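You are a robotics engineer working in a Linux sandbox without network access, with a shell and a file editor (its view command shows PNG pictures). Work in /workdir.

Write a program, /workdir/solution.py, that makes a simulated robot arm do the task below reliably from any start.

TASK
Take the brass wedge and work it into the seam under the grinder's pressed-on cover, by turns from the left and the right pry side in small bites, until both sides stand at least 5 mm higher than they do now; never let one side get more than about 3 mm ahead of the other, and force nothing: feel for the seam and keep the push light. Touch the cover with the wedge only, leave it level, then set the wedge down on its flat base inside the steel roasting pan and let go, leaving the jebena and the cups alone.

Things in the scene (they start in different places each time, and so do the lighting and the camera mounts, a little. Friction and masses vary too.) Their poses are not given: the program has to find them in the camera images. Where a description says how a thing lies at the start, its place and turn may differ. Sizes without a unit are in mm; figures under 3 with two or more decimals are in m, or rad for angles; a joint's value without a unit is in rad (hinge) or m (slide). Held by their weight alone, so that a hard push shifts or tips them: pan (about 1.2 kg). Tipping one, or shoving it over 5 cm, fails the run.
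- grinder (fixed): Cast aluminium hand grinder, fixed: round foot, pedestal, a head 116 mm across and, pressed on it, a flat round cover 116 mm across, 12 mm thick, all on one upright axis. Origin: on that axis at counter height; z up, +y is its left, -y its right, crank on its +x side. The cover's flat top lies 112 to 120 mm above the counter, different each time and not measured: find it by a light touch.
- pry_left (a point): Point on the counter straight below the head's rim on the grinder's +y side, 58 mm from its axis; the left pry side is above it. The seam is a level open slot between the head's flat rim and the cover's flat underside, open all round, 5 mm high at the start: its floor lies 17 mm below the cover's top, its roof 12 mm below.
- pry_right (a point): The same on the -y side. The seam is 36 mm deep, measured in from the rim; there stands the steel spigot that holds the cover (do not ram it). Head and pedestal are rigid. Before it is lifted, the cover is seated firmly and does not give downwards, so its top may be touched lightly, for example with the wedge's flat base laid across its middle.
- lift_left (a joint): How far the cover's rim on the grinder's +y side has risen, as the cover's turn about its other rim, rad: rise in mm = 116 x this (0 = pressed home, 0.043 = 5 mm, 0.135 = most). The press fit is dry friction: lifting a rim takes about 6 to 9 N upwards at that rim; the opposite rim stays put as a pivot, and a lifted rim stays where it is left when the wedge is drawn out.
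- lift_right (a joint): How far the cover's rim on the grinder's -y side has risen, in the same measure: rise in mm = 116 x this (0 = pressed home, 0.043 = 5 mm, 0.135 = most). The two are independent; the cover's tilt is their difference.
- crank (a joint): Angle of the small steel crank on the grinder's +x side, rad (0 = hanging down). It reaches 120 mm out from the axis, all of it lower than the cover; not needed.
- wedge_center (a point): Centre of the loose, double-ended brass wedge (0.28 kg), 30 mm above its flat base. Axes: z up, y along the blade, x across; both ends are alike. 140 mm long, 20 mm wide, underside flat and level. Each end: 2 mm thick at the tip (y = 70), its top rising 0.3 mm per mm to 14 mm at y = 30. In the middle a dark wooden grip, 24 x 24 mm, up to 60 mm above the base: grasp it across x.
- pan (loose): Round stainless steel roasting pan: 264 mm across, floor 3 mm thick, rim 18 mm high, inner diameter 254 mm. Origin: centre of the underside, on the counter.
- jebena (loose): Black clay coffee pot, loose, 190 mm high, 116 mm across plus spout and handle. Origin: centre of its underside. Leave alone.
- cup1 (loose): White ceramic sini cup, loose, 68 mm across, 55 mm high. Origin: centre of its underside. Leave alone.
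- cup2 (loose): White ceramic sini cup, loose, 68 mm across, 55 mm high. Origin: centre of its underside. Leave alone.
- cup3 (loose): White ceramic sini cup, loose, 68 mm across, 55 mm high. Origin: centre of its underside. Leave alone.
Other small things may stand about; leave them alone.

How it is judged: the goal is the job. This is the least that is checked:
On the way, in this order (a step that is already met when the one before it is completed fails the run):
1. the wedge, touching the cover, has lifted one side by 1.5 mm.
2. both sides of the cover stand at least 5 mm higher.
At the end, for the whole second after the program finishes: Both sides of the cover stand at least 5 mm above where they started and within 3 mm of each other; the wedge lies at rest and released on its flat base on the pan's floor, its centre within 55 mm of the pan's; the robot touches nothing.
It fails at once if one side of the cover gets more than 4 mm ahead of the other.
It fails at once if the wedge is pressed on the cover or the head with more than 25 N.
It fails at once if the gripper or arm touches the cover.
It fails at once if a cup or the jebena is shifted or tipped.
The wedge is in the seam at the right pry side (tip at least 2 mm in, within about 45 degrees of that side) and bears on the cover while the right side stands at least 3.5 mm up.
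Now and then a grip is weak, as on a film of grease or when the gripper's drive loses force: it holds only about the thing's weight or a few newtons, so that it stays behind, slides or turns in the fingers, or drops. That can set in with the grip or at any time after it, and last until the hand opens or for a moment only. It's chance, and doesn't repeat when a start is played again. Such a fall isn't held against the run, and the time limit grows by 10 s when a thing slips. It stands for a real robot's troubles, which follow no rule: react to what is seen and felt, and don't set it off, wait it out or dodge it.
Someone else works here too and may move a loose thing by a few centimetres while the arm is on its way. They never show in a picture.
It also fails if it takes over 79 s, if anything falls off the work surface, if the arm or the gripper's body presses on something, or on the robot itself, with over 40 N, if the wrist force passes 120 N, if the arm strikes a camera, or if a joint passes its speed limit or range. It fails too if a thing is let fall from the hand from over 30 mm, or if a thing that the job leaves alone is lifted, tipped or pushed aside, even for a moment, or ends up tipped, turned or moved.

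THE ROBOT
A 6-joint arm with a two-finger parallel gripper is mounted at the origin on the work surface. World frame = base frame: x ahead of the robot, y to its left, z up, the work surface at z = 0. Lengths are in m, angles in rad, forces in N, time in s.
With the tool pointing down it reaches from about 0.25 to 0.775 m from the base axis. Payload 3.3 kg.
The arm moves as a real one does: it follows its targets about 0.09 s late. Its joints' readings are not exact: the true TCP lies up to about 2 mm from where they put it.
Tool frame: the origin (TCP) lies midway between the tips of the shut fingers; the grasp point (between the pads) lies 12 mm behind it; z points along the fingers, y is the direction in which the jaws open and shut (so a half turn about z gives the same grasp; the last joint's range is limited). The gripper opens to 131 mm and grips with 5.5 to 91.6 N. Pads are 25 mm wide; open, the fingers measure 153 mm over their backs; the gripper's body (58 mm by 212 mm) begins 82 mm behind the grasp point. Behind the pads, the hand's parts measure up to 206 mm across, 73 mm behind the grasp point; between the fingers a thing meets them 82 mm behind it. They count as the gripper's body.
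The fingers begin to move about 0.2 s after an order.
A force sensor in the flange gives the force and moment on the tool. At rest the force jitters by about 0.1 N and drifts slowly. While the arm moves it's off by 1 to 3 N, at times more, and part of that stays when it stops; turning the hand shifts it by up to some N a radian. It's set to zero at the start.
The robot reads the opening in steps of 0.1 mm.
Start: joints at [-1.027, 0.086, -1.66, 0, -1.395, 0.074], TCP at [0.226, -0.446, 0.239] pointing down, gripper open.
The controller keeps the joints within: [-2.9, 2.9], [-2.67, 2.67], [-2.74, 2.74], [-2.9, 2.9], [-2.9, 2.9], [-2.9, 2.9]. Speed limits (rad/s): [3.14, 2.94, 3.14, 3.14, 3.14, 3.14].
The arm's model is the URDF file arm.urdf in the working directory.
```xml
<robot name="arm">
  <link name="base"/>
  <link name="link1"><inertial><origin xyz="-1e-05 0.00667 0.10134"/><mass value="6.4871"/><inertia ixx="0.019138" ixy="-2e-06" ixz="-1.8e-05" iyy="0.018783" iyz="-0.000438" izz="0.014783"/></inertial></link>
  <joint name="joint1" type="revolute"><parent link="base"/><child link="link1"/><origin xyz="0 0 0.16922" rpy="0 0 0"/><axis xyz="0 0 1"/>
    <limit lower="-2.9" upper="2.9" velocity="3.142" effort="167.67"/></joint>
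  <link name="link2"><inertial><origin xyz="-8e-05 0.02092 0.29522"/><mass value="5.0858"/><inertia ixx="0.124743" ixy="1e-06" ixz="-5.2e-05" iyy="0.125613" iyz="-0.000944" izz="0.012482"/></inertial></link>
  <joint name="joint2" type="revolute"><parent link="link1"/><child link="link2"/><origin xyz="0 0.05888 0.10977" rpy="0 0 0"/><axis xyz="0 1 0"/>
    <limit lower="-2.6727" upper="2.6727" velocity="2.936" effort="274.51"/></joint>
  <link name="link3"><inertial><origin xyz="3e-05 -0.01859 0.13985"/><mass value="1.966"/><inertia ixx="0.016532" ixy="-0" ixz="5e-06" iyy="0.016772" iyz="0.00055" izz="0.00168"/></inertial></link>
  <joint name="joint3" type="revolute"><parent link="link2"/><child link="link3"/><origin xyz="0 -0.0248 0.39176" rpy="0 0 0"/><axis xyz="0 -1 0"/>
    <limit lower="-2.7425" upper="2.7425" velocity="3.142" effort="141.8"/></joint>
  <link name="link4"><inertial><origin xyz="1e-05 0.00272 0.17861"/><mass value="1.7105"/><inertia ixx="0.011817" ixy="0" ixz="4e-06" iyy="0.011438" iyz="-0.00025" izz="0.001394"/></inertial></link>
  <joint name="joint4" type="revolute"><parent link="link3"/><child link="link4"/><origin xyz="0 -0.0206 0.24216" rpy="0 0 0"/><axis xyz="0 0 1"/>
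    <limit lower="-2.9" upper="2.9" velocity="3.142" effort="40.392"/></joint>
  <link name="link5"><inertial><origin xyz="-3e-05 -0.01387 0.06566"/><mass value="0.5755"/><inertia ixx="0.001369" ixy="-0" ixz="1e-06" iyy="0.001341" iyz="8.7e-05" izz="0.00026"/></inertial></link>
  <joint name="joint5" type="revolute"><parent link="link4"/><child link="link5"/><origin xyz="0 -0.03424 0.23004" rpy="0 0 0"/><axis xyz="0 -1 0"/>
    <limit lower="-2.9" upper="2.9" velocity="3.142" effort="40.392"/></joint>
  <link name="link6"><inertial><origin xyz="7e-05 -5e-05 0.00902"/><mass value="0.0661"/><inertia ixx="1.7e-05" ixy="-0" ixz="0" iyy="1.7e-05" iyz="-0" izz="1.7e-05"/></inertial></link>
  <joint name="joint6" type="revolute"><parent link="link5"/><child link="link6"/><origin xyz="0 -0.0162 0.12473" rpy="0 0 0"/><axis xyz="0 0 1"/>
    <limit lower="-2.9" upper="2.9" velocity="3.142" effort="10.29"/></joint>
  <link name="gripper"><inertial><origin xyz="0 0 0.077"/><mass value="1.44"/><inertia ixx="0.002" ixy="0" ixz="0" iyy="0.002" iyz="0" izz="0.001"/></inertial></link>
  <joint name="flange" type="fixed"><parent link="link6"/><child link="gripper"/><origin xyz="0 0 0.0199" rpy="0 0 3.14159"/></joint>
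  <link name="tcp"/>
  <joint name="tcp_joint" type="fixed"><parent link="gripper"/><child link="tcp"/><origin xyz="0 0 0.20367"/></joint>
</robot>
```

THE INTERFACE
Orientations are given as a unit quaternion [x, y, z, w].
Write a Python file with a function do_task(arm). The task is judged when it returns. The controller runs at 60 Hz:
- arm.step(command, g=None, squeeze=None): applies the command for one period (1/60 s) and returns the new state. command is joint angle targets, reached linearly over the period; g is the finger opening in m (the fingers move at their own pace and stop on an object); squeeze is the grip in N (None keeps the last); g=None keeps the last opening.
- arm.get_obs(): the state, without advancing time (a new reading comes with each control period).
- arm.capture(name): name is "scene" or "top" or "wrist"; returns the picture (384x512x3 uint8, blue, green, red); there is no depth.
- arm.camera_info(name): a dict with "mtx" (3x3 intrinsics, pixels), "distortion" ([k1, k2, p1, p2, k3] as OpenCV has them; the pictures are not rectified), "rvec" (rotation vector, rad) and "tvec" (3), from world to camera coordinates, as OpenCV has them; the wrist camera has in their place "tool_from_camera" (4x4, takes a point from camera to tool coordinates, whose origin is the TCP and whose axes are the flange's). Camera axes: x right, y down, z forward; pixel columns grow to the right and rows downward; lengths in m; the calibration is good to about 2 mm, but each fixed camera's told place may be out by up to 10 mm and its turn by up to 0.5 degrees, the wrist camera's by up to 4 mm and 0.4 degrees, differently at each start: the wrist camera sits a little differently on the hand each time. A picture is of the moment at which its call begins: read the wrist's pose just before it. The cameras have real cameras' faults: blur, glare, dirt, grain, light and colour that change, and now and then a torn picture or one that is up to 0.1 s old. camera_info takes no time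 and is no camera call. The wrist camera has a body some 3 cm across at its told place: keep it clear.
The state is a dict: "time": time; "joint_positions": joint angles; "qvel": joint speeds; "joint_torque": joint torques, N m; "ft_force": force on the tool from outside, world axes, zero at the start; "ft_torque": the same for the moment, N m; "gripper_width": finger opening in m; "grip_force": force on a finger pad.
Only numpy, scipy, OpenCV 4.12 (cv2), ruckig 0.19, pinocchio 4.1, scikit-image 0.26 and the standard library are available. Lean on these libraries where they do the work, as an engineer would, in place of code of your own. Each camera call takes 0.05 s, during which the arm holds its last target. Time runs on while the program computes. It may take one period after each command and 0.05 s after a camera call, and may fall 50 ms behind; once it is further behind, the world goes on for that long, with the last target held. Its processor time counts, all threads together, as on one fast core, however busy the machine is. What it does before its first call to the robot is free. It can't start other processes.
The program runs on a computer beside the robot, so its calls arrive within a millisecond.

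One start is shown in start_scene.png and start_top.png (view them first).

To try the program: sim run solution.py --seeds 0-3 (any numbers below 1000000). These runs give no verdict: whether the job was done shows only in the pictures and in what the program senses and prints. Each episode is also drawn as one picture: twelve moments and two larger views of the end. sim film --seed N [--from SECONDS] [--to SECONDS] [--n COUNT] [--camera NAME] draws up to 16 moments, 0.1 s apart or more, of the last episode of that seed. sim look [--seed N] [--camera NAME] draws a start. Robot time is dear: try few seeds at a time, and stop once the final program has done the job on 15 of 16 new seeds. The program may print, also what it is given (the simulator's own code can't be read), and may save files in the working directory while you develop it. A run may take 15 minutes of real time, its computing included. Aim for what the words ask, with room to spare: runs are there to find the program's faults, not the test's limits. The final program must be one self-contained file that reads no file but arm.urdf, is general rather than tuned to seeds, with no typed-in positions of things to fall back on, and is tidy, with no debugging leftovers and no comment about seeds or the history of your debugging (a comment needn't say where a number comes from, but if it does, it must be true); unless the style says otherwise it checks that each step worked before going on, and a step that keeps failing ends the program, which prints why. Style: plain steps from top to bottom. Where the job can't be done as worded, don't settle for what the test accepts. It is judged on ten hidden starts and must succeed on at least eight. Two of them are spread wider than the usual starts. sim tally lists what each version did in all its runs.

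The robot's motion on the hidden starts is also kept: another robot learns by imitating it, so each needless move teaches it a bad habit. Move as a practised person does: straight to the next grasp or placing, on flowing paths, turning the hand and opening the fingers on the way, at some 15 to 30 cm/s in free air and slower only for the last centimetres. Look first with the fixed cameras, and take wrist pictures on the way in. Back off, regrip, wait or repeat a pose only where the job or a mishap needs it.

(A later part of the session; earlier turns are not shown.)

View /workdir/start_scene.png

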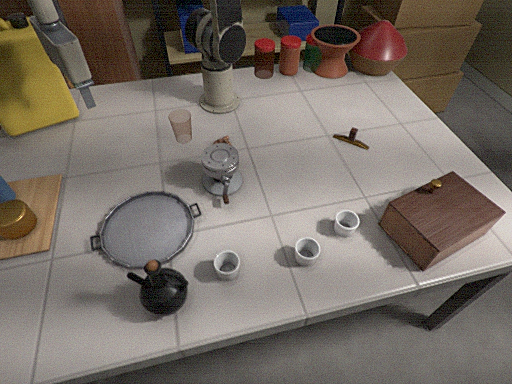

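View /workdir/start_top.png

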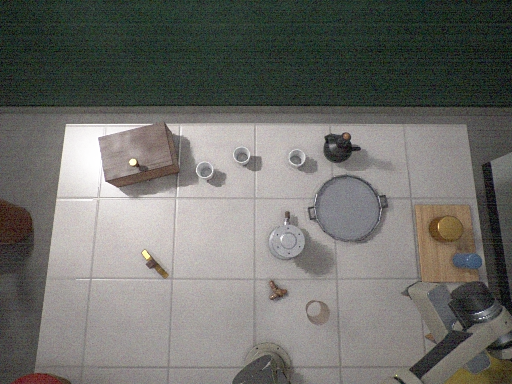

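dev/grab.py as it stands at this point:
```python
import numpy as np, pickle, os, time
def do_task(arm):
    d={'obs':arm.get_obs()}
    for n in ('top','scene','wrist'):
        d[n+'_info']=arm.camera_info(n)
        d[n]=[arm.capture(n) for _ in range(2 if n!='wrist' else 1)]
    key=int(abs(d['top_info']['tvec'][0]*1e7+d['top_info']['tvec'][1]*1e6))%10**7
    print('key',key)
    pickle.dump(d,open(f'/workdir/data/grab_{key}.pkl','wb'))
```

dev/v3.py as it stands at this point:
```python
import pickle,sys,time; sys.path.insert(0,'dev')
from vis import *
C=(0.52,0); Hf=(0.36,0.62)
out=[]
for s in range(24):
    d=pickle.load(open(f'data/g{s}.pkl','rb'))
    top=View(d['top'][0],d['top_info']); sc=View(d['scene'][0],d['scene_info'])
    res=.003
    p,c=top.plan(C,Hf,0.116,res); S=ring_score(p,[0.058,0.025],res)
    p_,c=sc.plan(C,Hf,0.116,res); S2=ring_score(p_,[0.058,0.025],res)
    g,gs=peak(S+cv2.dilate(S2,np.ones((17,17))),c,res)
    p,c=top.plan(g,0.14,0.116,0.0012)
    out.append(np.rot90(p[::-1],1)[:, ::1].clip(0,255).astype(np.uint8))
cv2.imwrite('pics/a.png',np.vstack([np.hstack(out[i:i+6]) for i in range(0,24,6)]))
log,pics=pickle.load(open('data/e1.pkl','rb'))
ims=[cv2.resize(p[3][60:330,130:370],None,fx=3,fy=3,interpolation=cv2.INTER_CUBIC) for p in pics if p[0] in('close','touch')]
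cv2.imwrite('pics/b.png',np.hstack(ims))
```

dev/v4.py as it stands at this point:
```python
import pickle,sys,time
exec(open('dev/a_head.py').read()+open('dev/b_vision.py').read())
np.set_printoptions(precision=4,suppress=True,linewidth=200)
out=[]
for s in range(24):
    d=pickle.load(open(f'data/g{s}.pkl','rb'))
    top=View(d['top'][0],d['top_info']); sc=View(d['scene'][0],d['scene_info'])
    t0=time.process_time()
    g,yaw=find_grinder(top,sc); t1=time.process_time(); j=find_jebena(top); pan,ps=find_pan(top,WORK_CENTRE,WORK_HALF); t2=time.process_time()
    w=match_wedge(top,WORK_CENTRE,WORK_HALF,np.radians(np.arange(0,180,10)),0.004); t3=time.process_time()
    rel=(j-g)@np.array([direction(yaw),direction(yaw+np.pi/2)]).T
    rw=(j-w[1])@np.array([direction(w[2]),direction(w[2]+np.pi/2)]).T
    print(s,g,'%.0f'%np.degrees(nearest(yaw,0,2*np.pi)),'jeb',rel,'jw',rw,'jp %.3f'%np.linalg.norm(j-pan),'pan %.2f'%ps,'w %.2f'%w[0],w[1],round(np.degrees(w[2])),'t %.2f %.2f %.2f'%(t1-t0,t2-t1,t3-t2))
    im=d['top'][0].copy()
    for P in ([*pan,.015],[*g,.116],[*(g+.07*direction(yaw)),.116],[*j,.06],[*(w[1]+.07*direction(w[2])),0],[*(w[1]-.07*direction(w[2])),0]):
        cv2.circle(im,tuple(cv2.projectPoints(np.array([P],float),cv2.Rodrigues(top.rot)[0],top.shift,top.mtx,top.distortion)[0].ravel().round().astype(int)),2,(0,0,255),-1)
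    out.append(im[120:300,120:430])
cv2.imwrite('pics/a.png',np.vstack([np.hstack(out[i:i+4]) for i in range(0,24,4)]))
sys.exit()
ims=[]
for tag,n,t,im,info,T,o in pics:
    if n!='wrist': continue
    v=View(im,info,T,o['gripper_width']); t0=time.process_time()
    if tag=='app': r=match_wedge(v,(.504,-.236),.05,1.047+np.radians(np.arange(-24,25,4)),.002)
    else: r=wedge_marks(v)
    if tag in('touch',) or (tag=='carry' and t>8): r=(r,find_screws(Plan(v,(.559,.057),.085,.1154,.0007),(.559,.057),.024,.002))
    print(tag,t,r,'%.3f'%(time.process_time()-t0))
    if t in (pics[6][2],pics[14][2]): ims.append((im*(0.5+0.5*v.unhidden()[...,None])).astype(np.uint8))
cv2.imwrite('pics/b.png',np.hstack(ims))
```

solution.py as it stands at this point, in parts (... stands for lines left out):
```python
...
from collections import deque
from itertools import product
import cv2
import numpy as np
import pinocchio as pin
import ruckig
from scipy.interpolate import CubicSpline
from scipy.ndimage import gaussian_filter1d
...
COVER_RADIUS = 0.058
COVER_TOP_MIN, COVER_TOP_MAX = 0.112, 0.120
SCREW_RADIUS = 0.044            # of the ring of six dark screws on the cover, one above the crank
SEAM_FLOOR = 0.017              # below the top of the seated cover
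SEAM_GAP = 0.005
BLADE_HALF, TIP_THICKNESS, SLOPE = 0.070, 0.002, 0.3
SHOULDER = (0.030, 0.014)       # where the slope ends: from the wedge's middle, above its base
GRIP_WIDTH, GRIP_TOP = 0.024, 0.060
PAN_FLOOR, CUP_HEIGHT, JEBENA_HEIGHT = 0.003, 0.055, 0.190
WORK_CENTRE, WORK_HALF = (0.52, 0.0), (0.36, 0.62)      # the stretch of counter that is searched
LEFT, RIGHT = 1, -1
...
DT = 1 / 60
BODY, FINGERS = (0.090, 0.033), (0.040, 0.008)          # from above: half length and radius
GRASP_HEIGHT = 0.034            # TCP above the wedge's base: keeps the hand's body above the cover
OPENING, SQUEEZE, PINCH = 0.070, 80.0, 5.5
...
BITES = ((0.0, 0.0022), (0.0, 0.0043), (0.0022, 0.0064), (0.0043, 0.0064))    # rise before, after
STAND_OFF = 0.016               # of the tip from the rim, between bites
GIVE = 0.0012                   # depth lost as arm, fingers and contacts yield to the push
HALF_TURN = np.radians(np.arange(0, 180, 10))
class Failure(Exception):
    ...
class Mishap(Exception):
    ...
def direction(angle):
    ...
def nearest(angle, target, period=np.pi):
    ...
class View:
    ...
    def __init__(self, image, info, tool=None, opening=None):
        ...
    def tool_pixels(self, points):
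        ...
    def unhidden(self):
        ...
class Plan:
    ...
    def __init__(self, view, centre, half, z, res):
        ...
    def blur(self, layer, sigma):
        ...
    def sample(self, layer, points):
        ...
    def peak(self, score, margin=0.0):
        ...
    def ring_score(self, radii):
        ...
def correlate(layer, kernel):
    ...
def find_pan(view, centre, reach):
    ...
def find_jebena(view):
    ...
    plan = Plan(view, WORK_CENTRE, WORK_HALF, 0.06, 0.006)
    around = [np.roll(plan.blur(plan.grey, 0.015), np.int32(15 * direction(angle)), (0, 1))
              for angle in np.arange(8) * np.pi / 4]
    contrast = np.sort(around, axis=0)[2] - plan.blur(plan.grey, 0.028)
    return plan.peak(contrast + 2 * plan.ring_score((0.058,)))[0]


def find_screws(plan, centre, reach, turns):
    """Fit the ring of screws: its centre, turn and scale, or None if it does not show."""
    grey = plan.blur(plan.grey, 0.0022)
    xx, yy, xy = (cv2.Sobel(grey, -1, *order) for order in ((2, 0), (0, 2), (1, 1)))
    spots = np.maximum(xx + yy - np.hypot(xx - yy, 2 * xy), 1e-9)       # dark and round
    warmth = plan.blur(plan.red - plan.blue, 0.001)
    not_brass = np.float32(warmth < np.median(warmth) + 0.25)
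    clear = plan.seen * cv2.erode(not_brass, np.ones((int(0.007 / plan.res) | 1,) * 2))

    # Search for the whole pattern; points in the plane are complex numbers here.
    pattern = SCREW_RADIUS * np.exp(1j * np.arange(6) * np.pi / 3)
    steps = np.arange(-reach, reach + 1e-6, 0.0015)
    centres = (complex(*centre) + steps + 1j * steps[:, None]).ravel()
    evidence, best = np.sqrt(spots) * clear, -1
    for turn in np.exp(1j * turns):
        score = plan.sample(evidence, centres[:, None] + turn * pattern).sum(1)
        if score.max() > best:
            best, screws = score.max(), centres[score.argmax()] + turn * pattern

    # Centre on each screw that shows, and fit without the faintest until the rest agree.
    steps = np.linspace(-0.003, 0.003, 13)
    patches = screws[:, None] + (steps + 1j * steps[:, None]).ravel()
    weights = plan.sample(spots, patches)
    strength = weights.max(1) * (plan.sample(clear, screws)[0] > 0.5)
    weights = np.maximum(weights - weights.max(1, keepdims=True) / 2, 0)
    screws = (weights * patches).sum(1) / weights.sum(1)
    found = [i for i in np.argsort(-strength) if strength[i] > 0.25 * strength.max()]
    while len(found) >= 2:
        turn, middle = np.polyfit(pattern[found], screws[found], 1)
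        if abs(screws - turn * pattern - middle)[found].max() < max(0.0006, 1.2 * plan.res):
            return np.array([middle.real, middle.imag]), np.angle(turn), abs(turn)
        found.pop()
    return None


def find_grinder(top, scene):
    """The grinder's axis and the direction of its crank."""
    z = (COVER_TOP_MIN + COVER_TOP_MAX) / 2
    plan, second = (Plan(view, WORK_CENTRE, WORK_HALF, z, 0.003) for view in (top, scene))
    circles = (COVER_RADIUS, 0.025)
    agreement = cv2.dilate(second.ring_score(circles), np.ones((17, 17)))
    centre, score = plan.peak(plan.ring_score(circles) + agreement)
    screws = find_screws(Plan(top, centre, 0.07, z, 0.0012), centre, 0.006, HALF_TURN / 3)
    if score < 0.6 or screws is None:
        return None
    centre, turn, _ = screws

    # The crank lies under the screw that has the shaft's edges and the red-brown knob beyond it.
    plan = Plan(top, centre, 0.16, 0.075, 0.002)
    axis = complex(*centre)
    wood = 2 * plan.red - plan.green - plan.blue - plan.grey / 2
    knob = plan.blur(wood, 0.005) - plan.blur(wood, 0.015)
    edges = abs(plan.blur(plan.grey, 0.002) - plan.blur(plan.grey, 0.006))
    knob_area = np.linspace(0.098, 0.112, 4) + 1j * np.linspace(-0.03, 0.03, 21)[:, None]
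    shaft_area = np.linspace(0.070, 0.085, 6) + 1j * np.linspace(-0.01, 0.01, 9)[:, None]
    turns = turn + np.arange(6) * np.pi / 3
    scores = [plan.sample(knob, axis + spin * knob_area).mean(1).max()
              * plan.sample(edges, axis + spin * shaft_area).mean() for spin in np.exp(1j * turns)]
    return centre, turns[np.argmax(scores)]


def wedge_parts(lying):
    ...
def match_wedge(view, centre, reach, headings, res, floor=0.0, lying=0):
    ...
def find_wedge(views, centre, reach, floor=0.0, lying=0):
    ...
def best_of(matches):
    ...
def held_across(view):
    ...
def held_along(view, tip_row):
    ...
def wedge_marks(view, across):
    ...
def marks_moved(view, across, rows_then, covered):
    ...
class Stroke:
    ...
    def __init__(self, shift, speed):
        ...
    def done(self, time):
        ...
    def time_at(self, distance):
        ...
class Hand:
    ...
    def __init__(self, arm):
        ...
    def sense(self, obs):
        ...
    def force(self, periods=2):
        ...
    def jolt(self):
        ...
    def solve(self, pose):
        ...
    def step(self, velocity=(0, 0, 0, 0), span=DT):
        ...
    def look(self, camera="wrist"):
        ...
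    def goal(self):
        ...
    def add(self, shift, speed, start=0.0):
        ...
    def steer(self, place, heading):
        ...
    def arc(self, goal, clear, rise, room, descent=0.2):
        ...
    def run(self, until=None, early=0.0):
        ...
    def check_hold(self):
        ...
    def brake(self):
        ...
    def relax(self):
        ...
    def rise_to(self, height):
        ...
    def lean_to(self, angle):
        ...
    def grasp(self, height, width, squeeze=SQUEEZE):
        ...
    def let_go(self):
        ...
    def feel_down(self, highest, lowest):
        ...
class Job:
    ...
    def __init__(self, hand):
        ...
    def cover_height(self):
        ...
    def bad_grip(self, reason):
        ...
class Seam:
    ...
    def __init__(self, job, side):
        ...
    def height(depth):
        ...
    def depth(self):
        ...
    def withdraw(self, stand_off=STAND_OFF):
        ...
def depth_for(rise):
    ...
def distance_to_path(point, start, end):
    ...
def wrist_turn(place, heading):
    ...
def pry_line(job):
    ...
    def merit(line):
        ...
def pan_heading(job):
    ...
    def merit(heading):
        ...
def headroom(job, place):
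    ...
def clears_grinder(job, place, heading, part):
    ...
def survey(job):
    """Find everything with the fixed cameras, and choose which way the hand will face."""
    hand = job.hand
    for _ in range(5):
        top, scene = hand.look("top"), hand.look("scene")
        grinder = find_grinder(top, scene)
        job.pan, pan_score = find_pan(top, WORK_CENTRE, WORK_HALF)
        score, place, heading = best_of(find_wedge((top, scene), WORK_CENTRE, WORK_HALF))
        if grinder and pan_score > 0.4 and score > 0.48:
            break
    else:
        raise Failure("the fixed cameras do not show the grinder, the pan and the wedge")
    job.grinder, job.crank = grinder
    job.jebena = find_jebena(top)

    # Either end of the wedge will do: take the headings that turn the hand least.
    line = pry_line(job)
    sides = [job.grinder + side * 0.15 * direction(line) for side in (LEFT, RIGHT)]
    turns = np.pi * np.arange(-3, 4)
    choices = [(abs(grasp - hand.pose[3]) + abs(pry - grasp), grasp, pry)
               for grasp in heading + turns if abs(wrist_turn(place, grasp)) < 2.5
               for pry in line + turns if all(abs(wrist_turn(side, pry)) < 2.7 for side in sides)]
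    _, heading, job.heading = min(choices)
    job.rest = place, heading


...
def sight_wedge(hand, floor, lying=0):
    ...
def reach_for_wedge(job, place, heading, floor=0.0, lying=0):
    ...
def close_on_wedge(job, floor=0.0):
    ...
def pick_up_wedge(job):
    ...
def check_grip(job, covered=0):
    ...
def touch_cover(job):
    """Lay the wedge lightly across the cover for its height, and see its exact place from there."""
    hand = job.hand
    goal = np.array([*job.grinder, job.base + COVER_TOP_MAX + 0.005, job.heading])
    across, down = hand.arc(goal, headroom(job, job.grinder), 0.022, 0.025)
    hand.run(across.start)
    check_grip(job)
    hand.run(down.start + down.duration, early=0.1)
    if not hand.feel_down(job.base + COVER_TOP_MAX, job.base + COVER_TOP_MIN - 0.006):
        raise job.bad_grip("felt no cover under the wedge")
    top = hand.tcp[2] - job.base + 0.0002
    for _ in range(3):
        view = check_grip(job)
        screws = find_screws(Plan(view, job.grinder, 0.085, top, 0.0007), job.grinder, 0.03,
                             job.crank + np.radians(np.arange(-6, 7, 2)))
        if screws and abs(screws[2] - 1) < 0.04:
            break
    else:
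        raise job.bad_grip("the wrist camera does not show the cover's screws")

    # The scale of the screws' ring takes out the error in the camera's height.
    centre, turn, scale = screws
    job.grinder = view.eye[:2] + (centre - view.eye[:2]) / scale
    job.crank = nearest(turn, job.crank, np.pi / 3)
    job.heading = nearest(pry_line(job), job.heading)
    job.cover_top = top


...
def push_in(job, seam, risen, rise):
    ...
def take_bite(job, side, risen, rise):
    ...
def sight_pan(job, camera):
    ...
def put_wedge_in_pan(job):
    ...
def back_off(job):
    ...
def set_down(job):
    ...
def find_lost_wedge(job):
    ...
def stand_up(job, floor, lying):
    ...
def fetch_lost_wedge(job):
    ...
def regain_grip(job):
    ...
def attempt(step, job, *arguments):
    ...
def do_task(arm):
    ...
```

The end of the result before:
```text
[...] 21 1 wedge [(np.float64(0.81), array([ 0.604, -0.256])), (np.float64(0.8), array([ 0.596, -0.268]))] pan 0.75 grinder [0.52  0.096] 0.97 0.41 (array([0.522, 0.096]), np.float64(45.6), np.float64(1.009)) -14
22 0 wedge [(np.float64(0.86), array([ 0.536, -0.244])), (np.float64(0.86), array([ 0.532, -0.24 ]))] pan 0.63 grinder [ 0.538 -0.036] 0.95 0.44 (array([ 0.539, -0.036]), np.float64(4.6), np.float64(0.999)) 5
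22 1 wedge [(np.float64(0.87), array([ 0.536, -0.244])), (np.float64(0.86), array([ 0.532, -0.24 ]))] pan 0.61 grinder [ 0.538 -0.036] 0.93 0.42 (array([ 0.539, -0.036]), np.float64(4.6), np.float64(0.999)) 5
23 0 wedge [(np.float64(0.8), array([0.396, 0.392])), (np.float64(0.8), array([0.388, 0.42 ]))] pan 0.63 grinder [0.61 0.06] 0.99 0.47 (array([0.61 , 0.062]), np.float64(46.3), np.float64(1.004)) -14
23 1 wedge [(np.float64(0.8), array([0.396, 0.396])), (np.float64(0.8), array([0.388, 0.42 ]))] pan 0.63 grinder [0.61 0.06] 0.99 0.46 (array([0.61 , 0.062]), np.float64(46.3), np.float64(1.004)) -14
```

```bash
cd /workdir && cat > dev/sv3.py <<'E'
import pickle,sys,time
exec(open('solution.py').read())
d=pickle.load(open(f'data/g110.pkl','rb'))
top=View(d['top'][0],d['top_info']); sc=View(d['scene'][0],d['scene_info'])
ims=[]
for v in (top,sc):
    p=Plan(v,(0.46,0),0.09,0.116,0.0004)
    im=np.clip(np.exp(np.dstack([p.blue,p.green,p.red]))-12,0,255).astype(np.uint8).copy()
    c=im.shape[0]//2
    cv2.circle(im,(c,c),int(.058/.0004),(0,0,255),1); cv2.circle(im,(c,c),int(.044/.0004),(0,255,0),1)
    ims.append(im)
plan=Plan(top,(0.46,0),0.09,0.116,0.003); a=plan.ring_score((.058,.025))
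ims.append(cv2.cvtColor(cv2.resize(np.clip(a*500,0,255).astype(np.uint8),ims[0].shape[:2],interpolation=0),cv2.COLOR_GRAY2BGR))
cv2.imwrite('pics/a.png',np.hstack(ims))
for r in (0.006,0.009,0.012,0.02): print(r,find_screws(Plan(top,(0.46,0),0.08,0.116,0.0012),(0.46,0),r,HALF_TURN/3))
E
python dev/sv3.py
```

View /workdir/pics/a.png

```text
0.006 None
0.009 None
0.012 (array([0.44592255, 0.00218144]), np.float64(0.02093519644830678), np.float64(0.9954403584610202))
0.02 (array([0.44507831, 0.0022871 ]), np.float64(0.005293770231864108), np.float64(0.9935813030815075))
```

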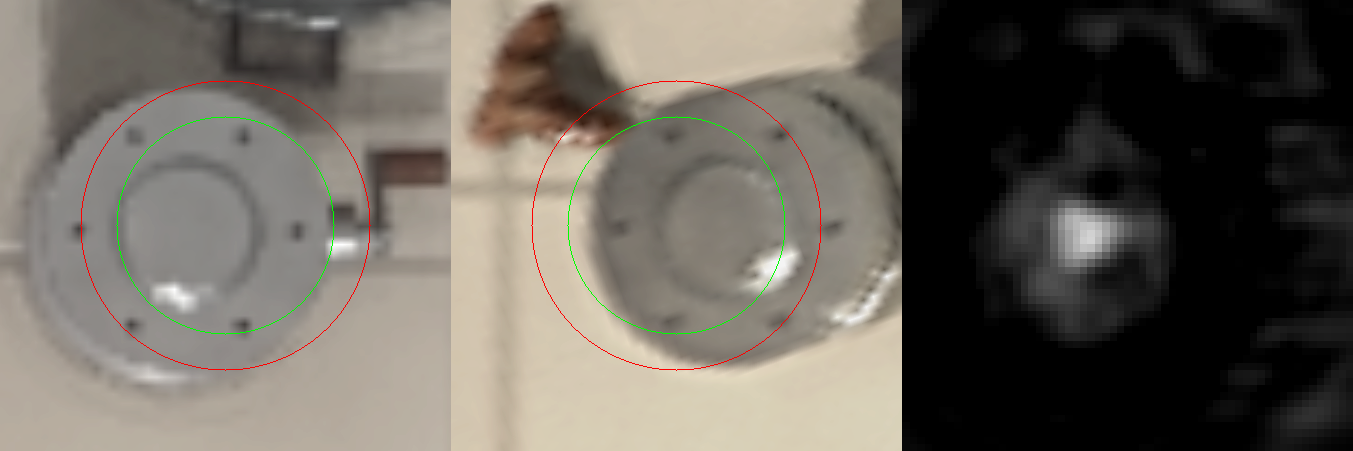

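```bash
cd /workdir && cat dev/z_log.py; cat > dev/sv4.py <<'E'
import pickle,sys,time,os
exec(open('solution.py').read())
for s in list(range(24))+[110]:
    d=pickle.load(open(f'data/g{s}.pkl','rb'))
    top=View(d['top'][0],d['top_info']); sc=View(d['scene'][0],d['scene_info'])
    if s==0: print(top.eye,sc.eye)
    z=.116;c=(COVER_RADIUS,.025)
    plan, second = (Plan(view, WORK_CENTRE, WORK_HALF, z, 0.003) for view in (top, sc))
    a=plan.ring_score(c); b=second.ring_score(c)
    tot=a+cv2.dilate(b,np.ones((37,37)))
    ce,q=plan.peak(tot)
    m=np.zeros_like(tot); cv2.circle(m,tuple(np.int32((ce-plan.corner)/plan.res)),15,1,-1)
    c2,q2=plan.peak(tot*(1-m))
    sb,_=second.peak(b*(cv2.dilate(m,np.ones((9,9)))))
    scr=find_screws(Plan(top, ce, 0.08, z, 0.0012), ce, 0.012, HALF_TURN / 3)
    scr6=find_screws(Plan(top, ce, 0.07, z, 0.0012), ce, 0.006, HALF_TURN / 3)
    print(s,ce.round(3),'score %.2f runner-up %.2f'%(q,q2),'scene-top',(1e3*(sb-ce)).round(),(1e3*(scr[0]-ce)).round(1),round(np.degrees(scr[1]),1),round(np.degrees(scr6[1]),1))
E
python dev/sv4.py
```

```text

import pickle, traceback
np.set_printoptions(precision=4, suppress=True, linewidth=200)
TRACE = []; DBG = []
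_do_task = do_task
class _Rec:
    def __init__(s, arm): s.a = arm; s.log = []; s.pics = []
    def step(s, q, g=None, sq=None):
        o = s.a.step(q, g, sq); s.log.append((np.array(q), g, o)); return o
    def get_obs(s): return s.a.get_obs()
    def camera_info(s, n): return s.a.camera_info(n)
    def capture(s, n):
        o = s.a.get_obs(); im = s.a.capture(n); s.pics.append((n, o, im, s.a.camera_info(n))); return im
def do_task(arm):
    r = _Rec(arm)
    try: _do_task(r)
    except Exception: print(traceback.format_exc())
    tv = arm.camera_info('top')['tvec']; key = int(abs(tv[0]*1e7+tv[1]*1e6)) % 10**7
    print('key', key, 'end', arm.get_obs()['time'])
    pickle.dump((r.log, r.pics, np.array(TRACE)), open(f'/workdir/data/run_{key}.pkl', 'wb'))
[0.3952704  0.01226246 1.21709909] [ 1.17323197 -0.17435093  0.84327791]
0 [ 0.496 -0.105] score 1.22 runner-up 0.69 scene-top [-21.  -3.] [-0.7 -1.1] 43.4 43.4
1 [0.595 0.06 ] score 1.03 runner-up 0.74 scene-top [ 15. -15.] [-0.2  0.6] 15.4 15.4
2 [ 0.562 -0.027] score 0.95 runner-up 0.80 scene-top [-3.  0.] [ 1.7 -2.4] 45.9 45.9
3 [0.559 0.057] score 1.05 runner-up 0.73 scene-top [3. 3.] [0.3 1.6] 3.0 3.0
4 [ 0.505 -0.075] score 1.18 runner-up 0.75 scene-top [-6. -3.] [ 1.5 -1.4] 45.1 45.1
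5 [0.607 0.033] score 0.88 runner-up 0.69 scene-top [ 3. -3.] [ 1.7 -0.9] 51.9 51.9
6 [ 0.505 -0.138] score 1.14 runner-up 0.84 scene-top [6. 3.] [0.7 0.3] 55.8 55.8
7 [ 0.583 -0.057] score 1.09 runner-up 0.82 scene-top [0. 3.] [ 1.1 -2.9] 50.9 50.9
8 [ 0.499 -0.012] score 1.12 runner-up 0.70 scene-top [18.  0.] [-0.3  1.7] 9.5 9.5
9 [ 0.613 -0.06 ] score 1.06 runner-up 0.66 scene-top [-15.   0.] [ 3.2 -0.7] 9.4 9.4
10 [ 0.454 -0.093] score 1.09 runner-up 0.69 scene-top [6. 6.] [0.3 0.2] 47.5 47.5
11 [ 0.535 -0.036] score 0.95 runner-up 0.71 scene-top [  9. -12.] [-0.4 -3.1] 44.2 44.2
12 [0.559 0.075] score 0.90 runner-up 0.62 scene-top [12. -9.] [ 1.6 -0.7] 48.6 48.6
13 [0.607 0.054] score 0.91 runner-up 0.71 scene-top [-6. -6.] [ 2.4 -0.7] 52.0 52.0
14 [ 0.619 -0.021] score 0.95 runner-up 0.74 scene-top [ 0. -6.] [ 2.3 -1. ] 12.8 12.8
15 [0.619 0.051] score 1.08 runner-up 0.72 scene-top [ 3. -3.] [2.3 0.8] 44.3 44.3
16 [ 0.493 -0.117] score 0.93 runner-up 0.57 scene-top [15. 15.] [-1.8 -0.8] 54.5 54.5
17 [ 0.58  -0.027] score 1.10 runner-up 0.83 scene-top [18. -9.] [ 1.9 -1.4] 55.4 55.4
18 [ 0.448 -0.036] score 1.00 runner-up 0.69 scene-top [15. -3.] [ 0.5 -4.1] 45.6 45.6
19 [ 0.526 -0.06 ] score 1.07 runner-up 0.71 scene-top [-18.  -6.] [-1.   1.1] 45.2 45.2
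20 [0.604 0.081] score 1.10 runner-up 0.85 scene-top [9. 3.] [0.4 1.5] 1.1 1.1
21 [0.52  0.096] score 0.97 runner-up 0.74 scene-top [-12.  -9.] [ 1.9 -0.3] 45.6 45.6
22 [ 0.538 -0.036] score 0.95 runner-up 0.85 scene-top [-6.  9.] [0.8 0. ] 4.6 4.6
23 [0.61 0.06] score 0.99 runner-up 0.71 scene-top [ 0. 12.] [0.3 1.5] 46.3 46.3
110 [0.445 0.006] score 1.00 runner-up 0.70 scene-top [39. -3.] [ 0.1 -3.7] 0.3 0.3
```

```bash
cd /workdir && python - <<'P'
s=open('solution.py').read()
old=s[s.index("    circles = (COVER_RADIUS, 0.025)\n"):s.index("    # The crank lies under the screw")]
new='''    circles = (COVER_RADIUS, 0.025)
    leeway = np.ones((37, 37))                          # the two cameras may differ by 5 cm
    roundness = plan.ring_score(circles) + cv2.dilate(second.ring_score(circles), leeway)

    # Of the roundest things, the cover is the one with the screws.
    for _ in range(4):
        place, _ = plan.peak(roundness)
        screws = find_screws(Plan(top, place, 0.08, z, 0.0012), place, 0.009, HALF_TURN / 3, 4)
        if screws and abs(screws[2] - 1) < 0.03:
            break
        cv2.circle(roundness, np.int32((place - plan.corner) / plan.res), 8, 0, cv2.FILLED)
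    else:
        return None
    centre, turn, _ = screws

'''
s=s.replace(old,new)
s=s.replace('''def find_screws(plan, centre, reach, turns):
    """Fit the ring of screws: its centre, turn and scale, or None if it does not show."""''','''def find_screws(plan, centre, reach, turns, fewest):
    """Fit the ring of screws: its centre, turn and scale, or None if too few of them show."""''')
s=s.replace("while len(found) >= 2:","while len(found) >= fewest:")
s=s.replace("job.crank + np.radians(np.arange(-6, 7, 2)))","job.crank + np.radians(np.arange(-6, 7, 2)), 2)")
s=s.replace('''        score, place, heading = best_of(find_wedge((top, scene), WORK_CENTRE, WORK_HALF))
''','''        wedges = find_wedge((top, scene), WORK_CENTRE, WORK_HALF)
        score, place, heading = best_of(wedges)
''')
s=s.replace('''    job.jebena = find_jebena(top)

''','''    job.jebena = find_jebena(top)
    place = np.mean([seen for _, seen, _ in wedges if np.linalg.norm(seen - place) < 0.06], axis=0)

''')
open('solution.py','w').write(s)
P
sim run dev/grab.py --seeds 200-223 > /tmp/out.txt; python - <<'P'
import re,os
t=open('/tmp/out.txt').read()
for s,k in re.findall(r'seed (\d+):.*?key (\d+)',t,re.S): os.rename(f'/workdir/data/grab_{k}.pkl',f'/workdir/data/g{s}.pkl')
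P
cat > dev/sv5.py <<'E'
import pickle,sys,time,os
exec(open('solution.py').read())
tiles=[]
def px(v,p): return tuple(np.int32(cv2.projectPoints(np.array([p],float),cv2.Rodrigues(v.rot)[0],v.shift,v.mtx,v.distortion)[0][0,0]))
for s in list(range(24))+[110]+list(range(200,224)):
    d=pickle.load(open(f'data/g{s}.pkl','rb')); o=''
    for k in (0,1):
        top=View(d['top'][k],d['top_info']); sc=View(d['scene'][k],d['scene_info'])
        z=.116;c=(COVER_RADIUS,.025)
        plan, second = (Plan(view, WORK_CENTRE, WORK_HALF, z, 0.003) for view in (top, sc))
        R=plan.ring_score(c)+cv2.dilate(second.ring_score(c),np.ones((37,37))); L=[]
        for _ in range(4):
            pl,q=plan.peak(R); P=Plan(top,pl,.08,z,.0012); n=0
            for f in (6,5,4,3):
                r=find_screws(P,pl,.009,HALF_TURN/3,f)
                if r and abs(r[2]-1)<.03: n=f; break
            L.append('%.2f/%d'%(q,n)); cv2.circle(R,np.int32((pl-plan.corner)/plan.res),8,0,-1)
        g=find_grinder(top,sc); m=find_wedge((top,sc),WORK_CENTRE,WORK_HALF); p,ps=find_pan(top,WORK_CENTRE,WORK_HALF); j=find_jebena(top)
        o+=' | '+' '.join(L)+' yaw %s w %.2f d%.0f pan %.2f'%(g and round(np.degrees(nearest(g[1],0,2*np.pi))),best_of(m)[0],1e3*np.linalg.norm(m[0][1]-m[1][1]),ps)
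    print(s,o)
    if s>=200:
        im=top.image.copy(); _,w,h=best_of(m)
        if g: cv2.line(im,px(top,(*g[0],z)),px(top,(*(g[0]+.1*direction(g[1])),.1)),(0,0,255),1); cv2.circle(im,px(top,(*g[0],z)),3,(0,0,255),-1)
        cv2.circle(im,px(top,(*p,.015)),4,(255,0,0),-1); cv2.circle(im,px(top,(*j,.06)),4,(0,255,0),-1)
        cv2.line(im,px(top,(*(w-.09*direction(h)),0)),px(top,(*(w+.09*direction(h)),0)),(255,0,255),1)
        im=im[100:330,70:450].copy(); cv2.putText(im,str(s),(2,14),0,.5,(0,255,255)); tiles.append(im)
cv2.imwrite('pics/a.png',np.vstack([np.hstack(tiles[i:i+4]) for i in range(0,24,4)]))
E
python dev/sv5.py
```

View /workdir/pics/a.png

```text
0  | 1.22/6 0.92/0 0.80/0 0.69/0 yaw -17 w 0.83 d27 pan 0.56 | 1.23/6 0.92/0 0.80/0 0.70/0 yaw -17 w 0.82 d20 pan 0.56
1  | 1.03/6 0.87/3 0.76/3 0.74/0 yaw 15 w 0.76 d20 pan 0.64 | 1.03/6 0.87/3 0.76/3 0.74/3 yaw 15 w 0.76 d20 pan 0.64
2  | 0.95/6 0.80/0 0.79/0 0.71/0 yaw -14 w 0.85 d6 pan 0.61 | 0.95/6 0.82/0 0.78/0 0.72/0 yaw -14 w 0.85 d6 pan 0.61
3  | 1.05/6 0.88/3 0.78/0 0.75/0 yaw 3 w 0.83 d4 pan 0.66 | 1.05/6 0.88/0 0.78/0 0.75/0 yaw 3 w 0.84 d4 pan 0.66
4  | 1.18/6 0.95/0 0.85/0 0.82/0 yaw -15 w 0.80 d14 pan 0.64 | 1.19/6 0.96/0 0.87/0 0.84/0 yaw -15 w 0.81 d14 pan 0.64
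5  | 0.88/6 0.79/3 0.69/0 0.69/3 yaw -8 w 0.81 d4 pan 0.65 | 0.90/6 0.81/0 0.72/0 0.71/0 yaw -8 w 0.81 d4 pan 0.65
6  | 1.14/6 0.91/0 0.86/0 0.84/0 yaw -4 w 0.78 d9 pan 0.62 | 1.17/6 0.92/0 0.83/4 0.81/0 yaw -4 w 0.76 d9 pan 0.62
7  | 1.09/6 0.96/0 0.85/0 0.82/0 yaw -9 w 0.81 d12 pan 0.70 | 1.09/6 0.96/0 0.86/0 0.82/0 yaw -9 w 0.81 d12 pan 0.70
8  | 1.12/6 0.82/0 0.79/0 0.73/0 yaw 10 w 0.83 d16 pan 0.62 | 1.13/6 0.81/0 0.79/0 0.73/0 yaw 10 w 0.83 d16 pan 0.62
9  | 1.06/6 0.90/0 0.76/0 0.74/0 yaw 9 w 0.83 d13 pan 0.69 | 1.05/6 0.86/0 0.75/0 0.73/0 yaw 9 w 0.82 d13 pan 0.70
10  | 1.09/6 0.82/0 0.71/0 0.71/0 yaw -12 w 0.87 d6 pan 0.61 | 1.09/6 0.83/0 0.72/0 0.71/0 yaw -12 w 0.87 d6 pan 0.62
11  | 0.95/6 0.87/0 0.75/0 0.72/0 yaw -16 w 0.80 d24 pan 0.66 | 0.98/6 0.86/0 0.77/0 0.75/0 yaw -16 w 0.80 d24 pan 0.64
12  | 0.90/6 0.71/0 0.63/0 0.63/0 yaw -11 w 0.84 d16 pan 0.62 | 0.91/6 0.72/0 0.64/0 0.63/0 yaw -11 w 0.84 d16 pan 0.62
13  | 0.91/6 0.89/0 0.77/3 0.74/0 yaw -8 w 0.80 d13 pan 0.65 | 0.93/6 0.86/3 0.80/0 0.73/3 yaw -8 w 0.80 d13 pan 0.65
14  | 0.95/6 0.79/0 0.74/3 0.71/0 yaw 13 w 0.81 d8 pan 0.68 | 0.98/6 0.81/0 0.76/0 0.74/3 yaw 13 w 0.80 d8 pan 0.67
15  | 1.08/6 0.89/0 0.81/0 0.75/0 yaw -16 w 0.83 d8 pan 0.70 | 1.07/6 0.89/0 0.80/0 0.74/0 yaw -16 w 0.83 d8 pan 0.70
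16  | 0.93/6 0.71/0 0.66/0 0.65/0 yaw -5 w 0.81 d26 pan 0.64 | 0.91/6 0.71/0 0.65/0 0.65/3 yaw -5 w 0.80 d27 pan 0.64
17  | 1.10/6 0.95/0 0.83/0 0.83/0 yaw -5 w 0.83 d30 pan 0.63 | 1.10/6 0.94/0 0.83/0 0.83/0 yaw -5 w 0.83 d30 pan 0.63
18  | 1.00/6 0.71/0 0.69/3 0.69/0 yaw -14 w 0.82 d13 pan 0.60 | 1.00/6 0.71/0 0.69/0 0.68/0 yaw -14 w 0.82 d13 pan 0.60
19  | 1.07/6 0.87/0 0.77/0 0.73/0 yaw -15 w 0.82 d23 pan 0.71 | 1.08/6 0.87/0 0.77/0 0.74/0 yaw -15 w 0.83 d23 pan 0.71
20  | 1.10/6 0.88/0 0.85/0 0.79/0 yaw 1 w 0.81 d9 pan 0.64 | 1.09/6 0.93/0 0.86/0 0.82/0 yaw 1 w 0.81 d9 pan 0.66
21  | 0.97/6 0.82/0 0.74/0 0.74/4 yaw -14 w 0.81 d14 pan 0.75 | 0.97/6 0.81/0 0.75/0 0.74/0 yaw -14 w 0.81 d14 pan 0.75
22  | 0.95/6 0.85/3 0.78/0 0.74/0 yaw 5 w 0.86 d6 pan 0.63 | 0.93/6 0.85/3 0.77/0 0.72/0 yaw 5 w 0.87 d6 pan 0.61
23  | 0.99/6 0.82/0 0.73/0 0.71/3 yaw -14 w 0.80 d29 pan 0.63 | 0.99/6 0.82/0 0.73/0 0.70/3 yaw -14 w 0.80 d25 pan 0.63
110  | 1.00/6 0.73/0 0.71/0 0.70/0 yaw 0 w 0.74 d32 pan 0.64 | 1.00/6 0.73/0 0.71/0 0.70/0 yaw 0 w 0.74 d32 pan 0.64
200  | 1.07/6 0.93/0 0.85/0 0.81/0 yaw -11 w 0.83 d8 pan 0.67 | 1.07/6 0.93/0 0.85/0 0.80/0 yaw -11 w 0.83 d8 pan 0.66
201  | 1.12/6 0.70/3 0.67/0 0.66/0 yaw 3 w 0.86 d12 pan 0.60 | 1.10/6 0.69/0 0.66/0 0.65/3 yaw 3 w 0.86 d12 pan 0.60
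202  | 1.13/6 0.93/0 0.85/0 0.78/0 yaw 7 w 0.80 d4 pan 0.71 | 1.13/6 0.94/0 0.84/0 0.79/0 yaw 7 w 0.79 d4 pan 0.69
203  | 1.09/6 0.88/0 0.77/0 0.76/0 yaw -9 w 0.80 d23 pan 0.54 | 1.09/6 0.89/0 0.78/0 0.77/0 yaw -9 w 0.79 d23 pan 0.54
204  | 1.00/6 0.81/0 0.73/3 0.71/0 yaw -10 w 0.84 d6 pan 0.68 | 1.00/6 0.81/0 0.71/3 0.70/0 yaw -10 w 0.83 d4 pan 0.68
205  | 1.02/6 0.76/0 0.76/0 0.71/3 yaw -11 w 0.85 d13 pan 0.54 | 1.02/6 0.76/0 0.76/0 0.69/0 yaw -11 w 0.85 d13 pan 0.54
206  | 1.02/6 0.79/0 0.70/0 0.69/0 yaw -6 w 0.84 d14 pan 0.60 | 1.02/6 0.80/0 0.70/0 0.68/0 yaw -6 w 0.84 d14 pan 0.60
207  | 0.80/0 0.77/6 0.71/4 0.71/4 yaw 3 w 0.77 d13 pan 0.59 | 0.81/6 0.80/0 0.70/3 0.67/0 yaw 3 w 0.78 d16 pan 0.59
208  | 1.15/6 0.92/3 0.81/0 0.79/0 yaw 1 w 0.72 d16 pan 0.68 | 1.15/6 0.92/3 0.80/0 0.79/0 yaw 1 w 0.72 d16 pan 0.68
209  | 0.88/6 0.80/0 0.74/0 0.63/0 yaw -17 w 0.67 d1018 pan 0.61 | 0.89/6 0.79/0 0.75/0 0.64/0 yaw -17 w 0.67 d1018 pan 0.61
210  | 1.06/6 0.82/0 0.79/0 0.75/0 yaw 4 w 0.84 d22 pan 0.64 | 1.05/6 0.83/0 0.80/3 0.76/0 yaw 4 w 0.84 d20 pan 0.64
211  | 0.99/6 0.81/0 0.70/0 0.69/0 yaw 5 w 0.73 d11 pan 0.66 | 0.99/6 0.80/0 0.72/3 0.71/0 yaw 5 w 0.74 d11 pan 0.66
212  | 1.08/6 0.84/0 0.83/0 0.74/0 yaw 10 w 0.85 d9 pan 0.63 | 1.08/6 0.84/0 0.80/0 0.75/0 yaw 10 w 0.85 d9 pan 0.63
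213  | 0.98/6 0.73/0 0.67/0 0.65/0 yaw -3 w 0.77 d23 pan 0.61 | 0.96/6 0.74/0 0.66/0 0.65/0 yaw -3 w 0.80 d23 pan 0.60
214  | 1.02/6 0.84/0 0.76/0 0.73/0 yaw 14 w 0.82 d9 pan 0.63 | 1.02/6 0.84/0 0.78/0 0.73/0 yaw 14 w 0.82 d9 pan 0.64
215  | 0.91/6 0.79/0 0.70/0 0.69/0 yaw 12 w 0.74 d977 pan 0.66 | 0.90/6 0.79/0 0.70/0 0.69/0 yaw 12 w 0.74 d977 pan 0.66
216  | 1.00/6 0.93/0 0.87/0 0.80/3 yaw 3 w 0.81 d13 pan 0.63 | 0.97/6 0.92/0 0.87/0 0.82/4 yaw 3 w 0.80 d11 pan 0.63
217  | 1.15/6 0.90/0 0.88/0 0.86/0 yaw 6 w 0.80 d13 pan 0.66 | 1.15/6 0.89/0 0.86/0 0.86/0 yaw 6 w 0.81 d13 pan 0.66
218  | 1.00/6 0.77/0 0.73/0 0.70/0 yaw 5 w 0.72 d22 pan 0.67 | 1.00/6 0.78/0 0.75/0 0.69/0 yaw 5 w 0.73 d22 pan 0.67
219  | 1.04/6 0.78/0 0.69/0 0.68/0 yaw 17 w 0.80 d4 pan 0.61 | 1.05/6 0.79/0 0.70/0 0.69/0 yaw 17 w 0.79 d8 pan 0.61
220  | 1.09/6 0.92/0 0.80/0 0.75/0 yaw 14 w 0.79 d13 pan 0.59 | 1.09/6 0.91/0 0.79/0 0.74/0 yaw 14 w 0.79 d13 pan 0.59
221  | 1.15/6 0.82/0 0.74/0 0.72/0 yaw 5 w 0.85 d20 pan 0.73 | 1.14/6 0.82/0 0.73/0 0.71/0 yaw 5 w 0.85 d20 pan 0.73
222  | 0.98/6 0.82/0 0.75/0 0.71/0 yaw 13 w 0.77 d14 pan 0.63 | 0.98/6 0.83/0 0.73/0 0.72/0 yaw 13 w 0.77 d14 pan 0.64
223  | 1.17/6 0.88/0 0.73/0 0.66/0 yaw -7 w 0.80 d13 pan 0.75 | 1.15/6 0.90/3 0.74/0 0.66/0 yaw -6 w 0.80 d13 pan 0.75
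```

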